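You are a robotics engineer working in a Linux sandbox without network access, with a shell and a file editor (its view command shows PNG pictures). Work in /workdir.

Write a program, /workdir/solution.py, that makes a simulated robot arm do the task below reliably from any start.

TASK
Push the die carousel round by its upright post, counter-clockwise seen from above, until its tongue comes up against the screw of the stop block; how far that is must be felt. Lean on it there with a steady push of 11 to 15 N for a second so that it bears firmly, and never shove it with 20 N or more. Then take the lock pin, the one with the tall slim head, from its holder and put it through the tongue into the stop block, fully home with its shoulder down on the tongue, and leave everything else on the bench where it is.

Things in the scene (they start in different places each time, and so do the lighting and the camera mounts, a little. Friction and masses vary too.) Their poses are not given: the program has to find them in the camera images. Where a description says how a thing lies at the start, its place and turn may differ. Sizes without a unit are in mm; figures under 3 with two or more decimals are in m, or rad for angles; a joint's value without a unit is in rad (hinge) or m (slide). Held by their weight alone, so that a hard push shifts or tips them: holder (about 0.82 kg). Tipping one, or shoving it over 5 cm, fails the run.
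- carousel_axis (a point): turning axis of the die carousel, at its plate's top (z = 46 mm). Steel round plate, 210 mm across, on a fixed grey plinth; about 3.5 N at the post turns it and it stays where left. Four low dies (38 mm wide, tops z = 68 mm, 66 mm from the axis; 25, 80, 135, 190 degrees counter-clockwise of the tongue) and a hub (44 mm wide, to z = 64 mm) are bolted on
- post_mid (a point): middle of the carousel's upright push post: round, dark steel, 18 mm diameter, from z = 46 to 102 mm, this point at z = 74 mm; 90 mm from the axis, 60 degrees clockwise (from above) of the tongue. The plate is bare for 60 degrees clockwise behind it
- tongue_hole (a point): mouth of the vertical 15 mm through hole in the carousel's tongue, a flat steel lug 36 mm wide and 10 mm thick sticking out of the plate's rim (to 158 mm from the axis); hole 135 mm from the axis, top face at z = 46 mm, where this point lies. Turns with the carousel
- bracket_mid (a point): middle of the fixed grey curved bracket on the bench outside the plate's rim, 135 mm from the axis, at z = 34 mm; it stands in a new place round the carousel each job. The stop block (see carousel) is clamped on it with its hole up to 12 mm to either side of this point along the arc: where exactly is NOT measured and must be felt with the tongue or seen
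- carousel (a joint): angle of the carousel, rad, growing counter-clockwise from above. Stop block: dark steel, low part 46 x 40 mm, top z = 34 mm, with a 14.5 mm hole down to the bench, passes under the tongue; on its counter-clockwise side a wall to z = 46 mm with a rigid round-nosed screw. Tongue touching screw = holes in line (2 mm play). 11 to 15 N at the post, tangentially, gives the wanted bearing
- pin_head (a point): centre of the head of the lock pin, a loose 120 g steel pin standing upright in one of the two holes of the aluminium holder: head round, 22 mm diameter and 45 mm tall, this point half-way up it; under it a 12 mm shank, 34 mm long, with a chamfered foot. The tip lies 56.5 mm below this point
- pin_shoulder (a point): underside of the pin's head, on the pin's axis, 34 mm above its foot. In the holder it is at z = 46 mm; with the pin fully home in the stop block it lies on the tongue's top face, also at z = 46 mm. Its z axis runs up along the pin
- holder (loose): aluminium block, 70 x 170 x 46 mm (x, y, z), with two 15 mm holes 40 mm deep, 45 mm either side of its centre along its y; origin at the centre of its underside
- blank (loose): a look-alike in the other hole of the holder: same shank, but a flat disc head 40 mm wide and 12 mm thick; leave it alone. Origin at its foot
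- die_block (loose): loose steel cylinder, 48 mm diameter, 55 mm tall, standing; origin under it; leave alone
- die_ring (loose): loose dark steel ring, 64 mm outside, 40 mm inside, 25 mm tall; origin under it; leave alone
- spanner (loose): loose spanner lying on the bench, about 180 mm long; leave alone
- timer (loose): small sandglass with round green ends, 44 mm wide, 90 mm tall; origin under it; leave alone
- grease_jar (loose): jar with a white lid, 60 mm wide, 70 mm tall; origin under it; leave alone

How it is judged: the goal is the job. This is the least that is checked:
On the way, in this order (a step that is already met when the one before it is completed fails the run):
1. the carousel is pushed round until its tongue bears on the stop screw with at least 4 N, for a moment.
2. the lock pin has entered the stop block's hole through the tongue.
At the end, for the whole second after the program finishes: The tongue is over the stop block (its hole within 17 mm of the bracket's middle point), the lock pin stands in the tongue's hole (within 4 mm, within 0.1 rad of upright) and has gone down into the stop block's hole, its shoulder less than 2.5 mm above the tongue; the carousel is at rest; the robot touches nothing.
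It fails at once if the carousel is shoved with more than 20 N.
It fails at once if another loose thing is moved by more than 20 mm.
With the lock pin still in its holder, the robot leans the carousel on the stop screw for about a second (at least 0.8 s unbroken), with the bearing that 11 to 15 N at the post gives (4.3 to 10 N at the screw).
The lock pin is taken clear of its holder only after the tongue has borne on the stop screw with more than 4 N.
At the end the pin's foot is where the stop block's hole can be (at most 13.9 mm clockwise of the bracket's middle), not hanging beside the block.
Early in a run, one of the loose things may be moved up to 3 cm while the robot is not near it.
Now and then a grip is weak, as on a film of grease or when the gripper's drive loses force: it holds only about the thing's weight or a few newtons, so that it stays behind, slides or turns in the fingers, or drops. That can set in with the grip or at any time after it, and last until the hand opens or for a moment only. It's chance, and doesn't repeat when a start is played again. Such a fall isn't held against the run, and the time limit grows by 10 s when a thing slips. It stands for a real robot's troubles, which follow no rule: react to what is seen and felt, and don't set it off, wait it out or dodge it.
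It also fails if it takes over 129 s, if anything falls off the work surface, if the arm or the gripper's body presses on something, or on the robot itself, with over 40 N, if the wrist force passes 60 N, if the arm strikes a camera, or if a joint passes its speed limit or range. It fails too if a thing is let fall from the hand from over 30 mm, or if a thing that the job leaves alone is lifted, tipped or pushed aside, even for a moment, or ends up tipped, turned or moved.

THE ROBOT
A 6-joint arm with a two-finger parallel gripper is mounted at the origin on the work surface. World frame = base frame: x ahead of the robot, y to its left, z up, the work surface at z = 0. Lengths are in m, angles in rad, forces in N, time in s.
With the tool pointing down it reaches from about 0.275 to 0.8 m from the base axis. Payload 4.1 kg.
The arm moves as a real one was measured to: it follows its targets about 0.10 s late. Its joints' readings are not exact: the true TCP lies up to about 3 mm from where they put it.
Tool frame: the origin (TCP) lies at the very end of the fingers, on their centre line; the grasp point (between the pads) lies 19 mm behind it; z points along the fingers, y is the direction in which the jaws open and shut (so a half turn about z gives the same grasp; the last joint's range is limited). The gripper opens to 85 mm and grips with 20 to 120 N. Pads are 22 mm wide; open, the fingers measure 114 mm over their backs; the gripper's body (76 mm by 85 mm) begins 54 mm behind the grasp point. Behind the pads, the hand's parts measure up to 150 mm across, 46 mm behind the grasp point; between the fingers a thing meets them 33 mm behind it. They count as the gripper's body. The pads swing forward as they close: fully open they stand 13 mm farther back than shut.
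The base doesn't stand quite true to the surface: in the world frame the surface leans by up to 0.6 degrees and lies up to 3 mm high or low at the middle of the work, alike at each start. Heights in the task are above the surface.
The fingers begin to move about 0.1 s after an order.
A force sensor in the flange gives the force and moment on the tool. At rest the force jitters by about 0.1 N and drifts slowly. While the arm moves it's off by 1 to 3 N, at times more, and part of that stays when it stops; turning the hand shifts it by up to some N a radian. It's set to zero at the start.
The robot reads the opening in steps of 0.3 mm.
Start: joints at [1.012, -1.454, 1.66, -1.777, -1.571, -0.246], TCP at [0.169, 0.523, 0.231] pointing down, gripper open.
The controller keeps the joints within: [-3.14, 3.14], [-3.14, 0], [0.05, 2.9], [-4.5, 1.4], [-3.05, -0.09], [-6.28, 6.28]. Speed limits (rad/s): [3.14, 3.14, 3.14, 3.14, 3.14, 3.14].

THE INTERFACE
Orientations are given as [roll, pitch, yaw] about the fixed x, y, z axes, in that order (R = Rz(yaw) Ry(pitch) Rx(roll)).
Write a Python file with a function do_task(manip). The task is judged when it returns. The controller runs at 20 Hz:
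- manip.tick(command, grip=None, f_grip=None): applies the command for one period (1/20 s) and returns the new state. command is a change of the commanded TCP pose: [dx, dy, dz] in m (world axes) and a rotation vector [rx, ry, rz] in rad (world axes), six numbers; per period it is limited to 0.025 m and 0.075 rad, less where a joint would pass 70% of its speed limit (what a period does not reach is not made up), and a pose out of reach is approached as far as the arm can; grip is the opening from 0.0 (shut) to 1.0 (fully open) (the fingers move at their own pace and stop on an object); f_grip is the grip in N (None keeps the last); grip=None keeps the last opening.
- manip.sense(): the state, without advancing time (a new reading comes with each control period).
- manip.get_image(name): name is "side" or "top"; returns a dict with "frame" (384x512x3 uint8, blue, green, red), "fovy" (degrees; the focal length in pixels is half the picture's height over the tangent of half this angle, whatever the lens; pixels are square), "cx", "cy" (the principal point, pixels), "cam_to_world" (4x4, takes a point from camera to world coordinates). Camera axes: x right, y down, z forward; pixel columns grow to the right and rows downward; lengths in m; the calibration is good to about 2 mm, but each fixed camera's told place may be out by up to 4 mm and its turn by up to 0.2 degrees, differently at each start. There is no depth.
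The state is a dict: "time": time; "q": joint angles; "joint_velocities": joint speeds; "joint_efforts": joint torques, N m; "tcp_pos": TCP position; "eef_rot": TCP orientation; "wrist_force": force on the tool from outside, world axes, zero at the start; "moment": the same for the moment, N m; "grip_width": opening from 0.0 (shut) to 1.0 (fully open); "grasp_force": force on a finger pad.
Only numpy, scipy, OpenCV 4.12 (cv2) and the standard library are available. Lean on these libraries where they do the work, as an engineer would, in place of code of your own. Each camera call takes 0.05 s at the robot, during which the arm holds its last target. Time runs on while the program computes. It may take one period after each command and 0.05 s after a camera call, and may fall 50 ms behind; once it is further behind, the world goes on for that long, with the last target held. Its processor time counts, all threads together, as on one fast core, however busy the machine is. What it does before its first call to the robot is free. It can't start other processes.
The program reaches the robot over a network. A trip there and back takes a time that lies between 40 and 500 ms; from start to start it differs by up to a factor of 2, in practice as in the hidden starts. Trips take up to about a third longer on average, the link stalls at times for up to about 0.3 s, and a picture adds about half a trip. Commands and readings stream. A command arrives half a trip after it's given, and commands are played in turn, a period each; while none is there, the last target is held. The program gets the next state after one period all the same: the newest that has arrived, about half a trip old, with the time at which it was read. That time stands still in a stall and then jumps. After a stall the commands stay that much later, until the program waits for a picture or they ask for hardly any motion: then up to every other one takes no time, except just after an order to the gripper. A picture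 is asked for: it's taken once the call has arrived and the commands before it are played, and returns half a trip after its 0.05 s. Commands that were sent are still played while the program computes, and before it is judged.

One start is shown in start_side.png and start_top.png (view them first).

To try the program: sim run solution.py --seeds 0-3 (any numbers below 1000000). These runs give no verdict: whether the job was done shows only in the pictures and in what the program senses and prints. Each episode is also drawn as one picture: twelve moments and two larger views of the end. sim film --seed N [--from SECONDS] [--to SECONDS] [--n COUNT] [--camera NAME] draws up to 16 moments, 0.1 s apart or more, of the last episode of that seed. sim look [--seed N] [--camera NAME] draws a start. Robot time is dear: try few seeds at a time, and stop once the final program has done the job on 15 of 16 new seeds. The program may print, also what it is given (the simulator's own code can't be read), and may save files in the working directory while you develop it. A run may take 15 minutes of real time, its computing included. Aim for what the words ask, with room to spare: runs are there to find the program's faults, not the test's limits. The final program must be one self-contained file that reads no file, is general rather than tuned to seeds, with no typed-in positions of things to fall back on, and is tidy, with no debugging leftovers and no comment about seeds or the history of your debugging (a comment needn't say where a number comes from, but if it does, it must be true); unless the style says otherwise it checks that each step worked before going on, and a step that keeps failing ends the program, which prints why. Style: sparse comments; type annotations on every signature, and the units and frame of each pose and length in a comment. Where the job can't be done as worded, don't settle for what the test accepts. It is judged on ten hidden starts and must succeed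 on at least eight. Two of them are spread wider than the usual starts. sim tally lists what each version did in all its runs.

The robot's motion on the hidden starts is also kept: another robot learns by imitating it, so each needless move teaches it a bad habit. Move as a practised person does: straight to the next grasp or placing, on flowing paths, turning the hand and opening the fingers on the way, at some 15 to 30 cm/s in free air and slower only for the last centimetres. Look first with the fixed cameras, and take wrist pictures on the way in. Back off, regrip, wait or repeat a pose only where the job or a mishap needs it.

View /workdir/start_side.png

View /workdir/start_top.png

```bash
cd /workdir; ls -la; sim --help; sim run --help; sim look --help; sim film --help; nproc; python3 -V
```

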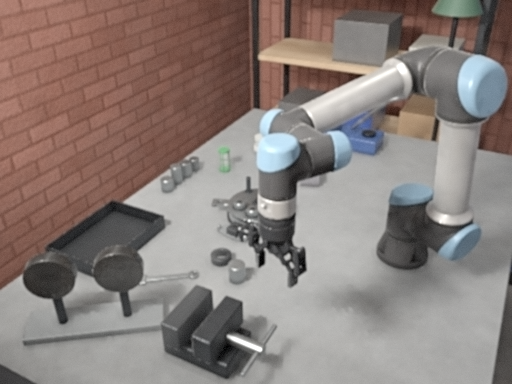

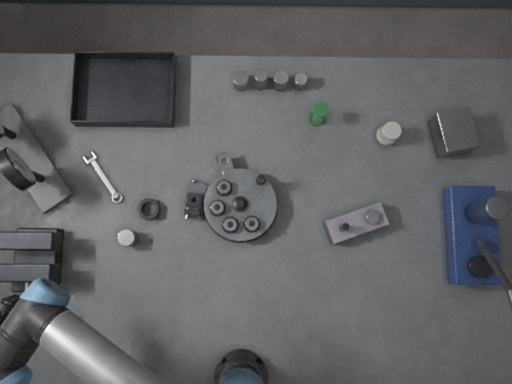

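```text
total 504
drwxr-xr-x  3 agent agent   4096 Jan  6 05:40 .
drwxr-xr-x 23 root  root    4096 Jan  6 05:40 ..
drwxr-xr-x  2 agent agent   4096 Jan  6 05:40 pics
-rw-r--r--  1 agent agent 263388 Jan  1  1970 start_side.png
-rw-r--r--  1 agent agent 234920 Jan  1  1970 start_top.png
usage: sim [-h] {run,look,film,tally} ...

positional arguments:
  {run,look,film,tally}

options:
  -h, --help            show this help message and exit
usage: sim run [-h] [--seeds SEEDS] [--film] program

positional arguments:
  program

options:
  -h, --help     show this help message and exit
  --seeds SEEDS
  --film
usage: sim look [-h] [--seed SEED] [--camera CAMERA]

options:
  -h, --help       show this help message and exit
  --seed SEED
  --camera CAMERA
usage: sim film [-h] [--seed SEED] [--from START] [--to STOP] [--n N]
                [--camera CAMERA]

options:
  -h, --help       show this help message and exit
  --seed SEED
  --from START
  --to STOP
  --n N
  --camera CAMERA
4
Python 3.13.15
```

```bash
cd /workdir; ls -la . pics; sim tally; for s in 0 1 2 3; do sim look --seed $s; done; sim look --seed 1 --camera top; ls -la pics; python3 -c "import cv2,scipy,numpy;print(cv2.__version__,scipy.__version__,numpy.__version__)"; pip list 2>/dev/null
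```

```text
.:
total 504
drwxr-xr-x  3 agent agent   4096 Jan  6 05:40 .
drwxr-xr-x 23 root  root    4096 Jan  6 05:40 ..
drwxr-xr-x  2 agent agent   4096 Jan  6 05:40 pics
-rw-r--r--  1 agent agent 263388 Jan  1  1970 start_side.png
-rw-r--r--  1 agent agent 234920 Jan  1  1970 start_top.png

pics:
total 8
drwxr-xr-x 2 agent agent 4096 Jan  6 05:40 .
drwxr-xr-x 3 agent agent 4096 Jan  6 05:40 ..
no runs yet
picture: /workdir/pics/look_1.png
picture: /workdir/pics/look_2.png
picture: /workdir/pics/look_3.png
picture: /workdir/pics/look_4.png
picture: /workdir/pics/look_5.png
total 1256
drwxr-xr-x 2 agent agent   4096 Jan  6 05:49 .
drwxr-xr-x 3 agent agent   4096 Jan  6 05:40 ..
-rw-r--r-- 1 agent agent 261448 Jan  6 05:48 look_1.png
-rw-r--r-- 1 agent agent 261218 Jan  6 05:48 look_2.png
-rw-r--r-- 1 agent agent 259548 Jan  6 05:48 look_3.png
-rw-r--r-- 1 agent agent 253208 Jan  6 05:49 look_4.png
-rw-r--r-- 1 agent agent 236980 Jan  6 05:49 look_5.png
4.12.0 1.16.1 2.3.5
```

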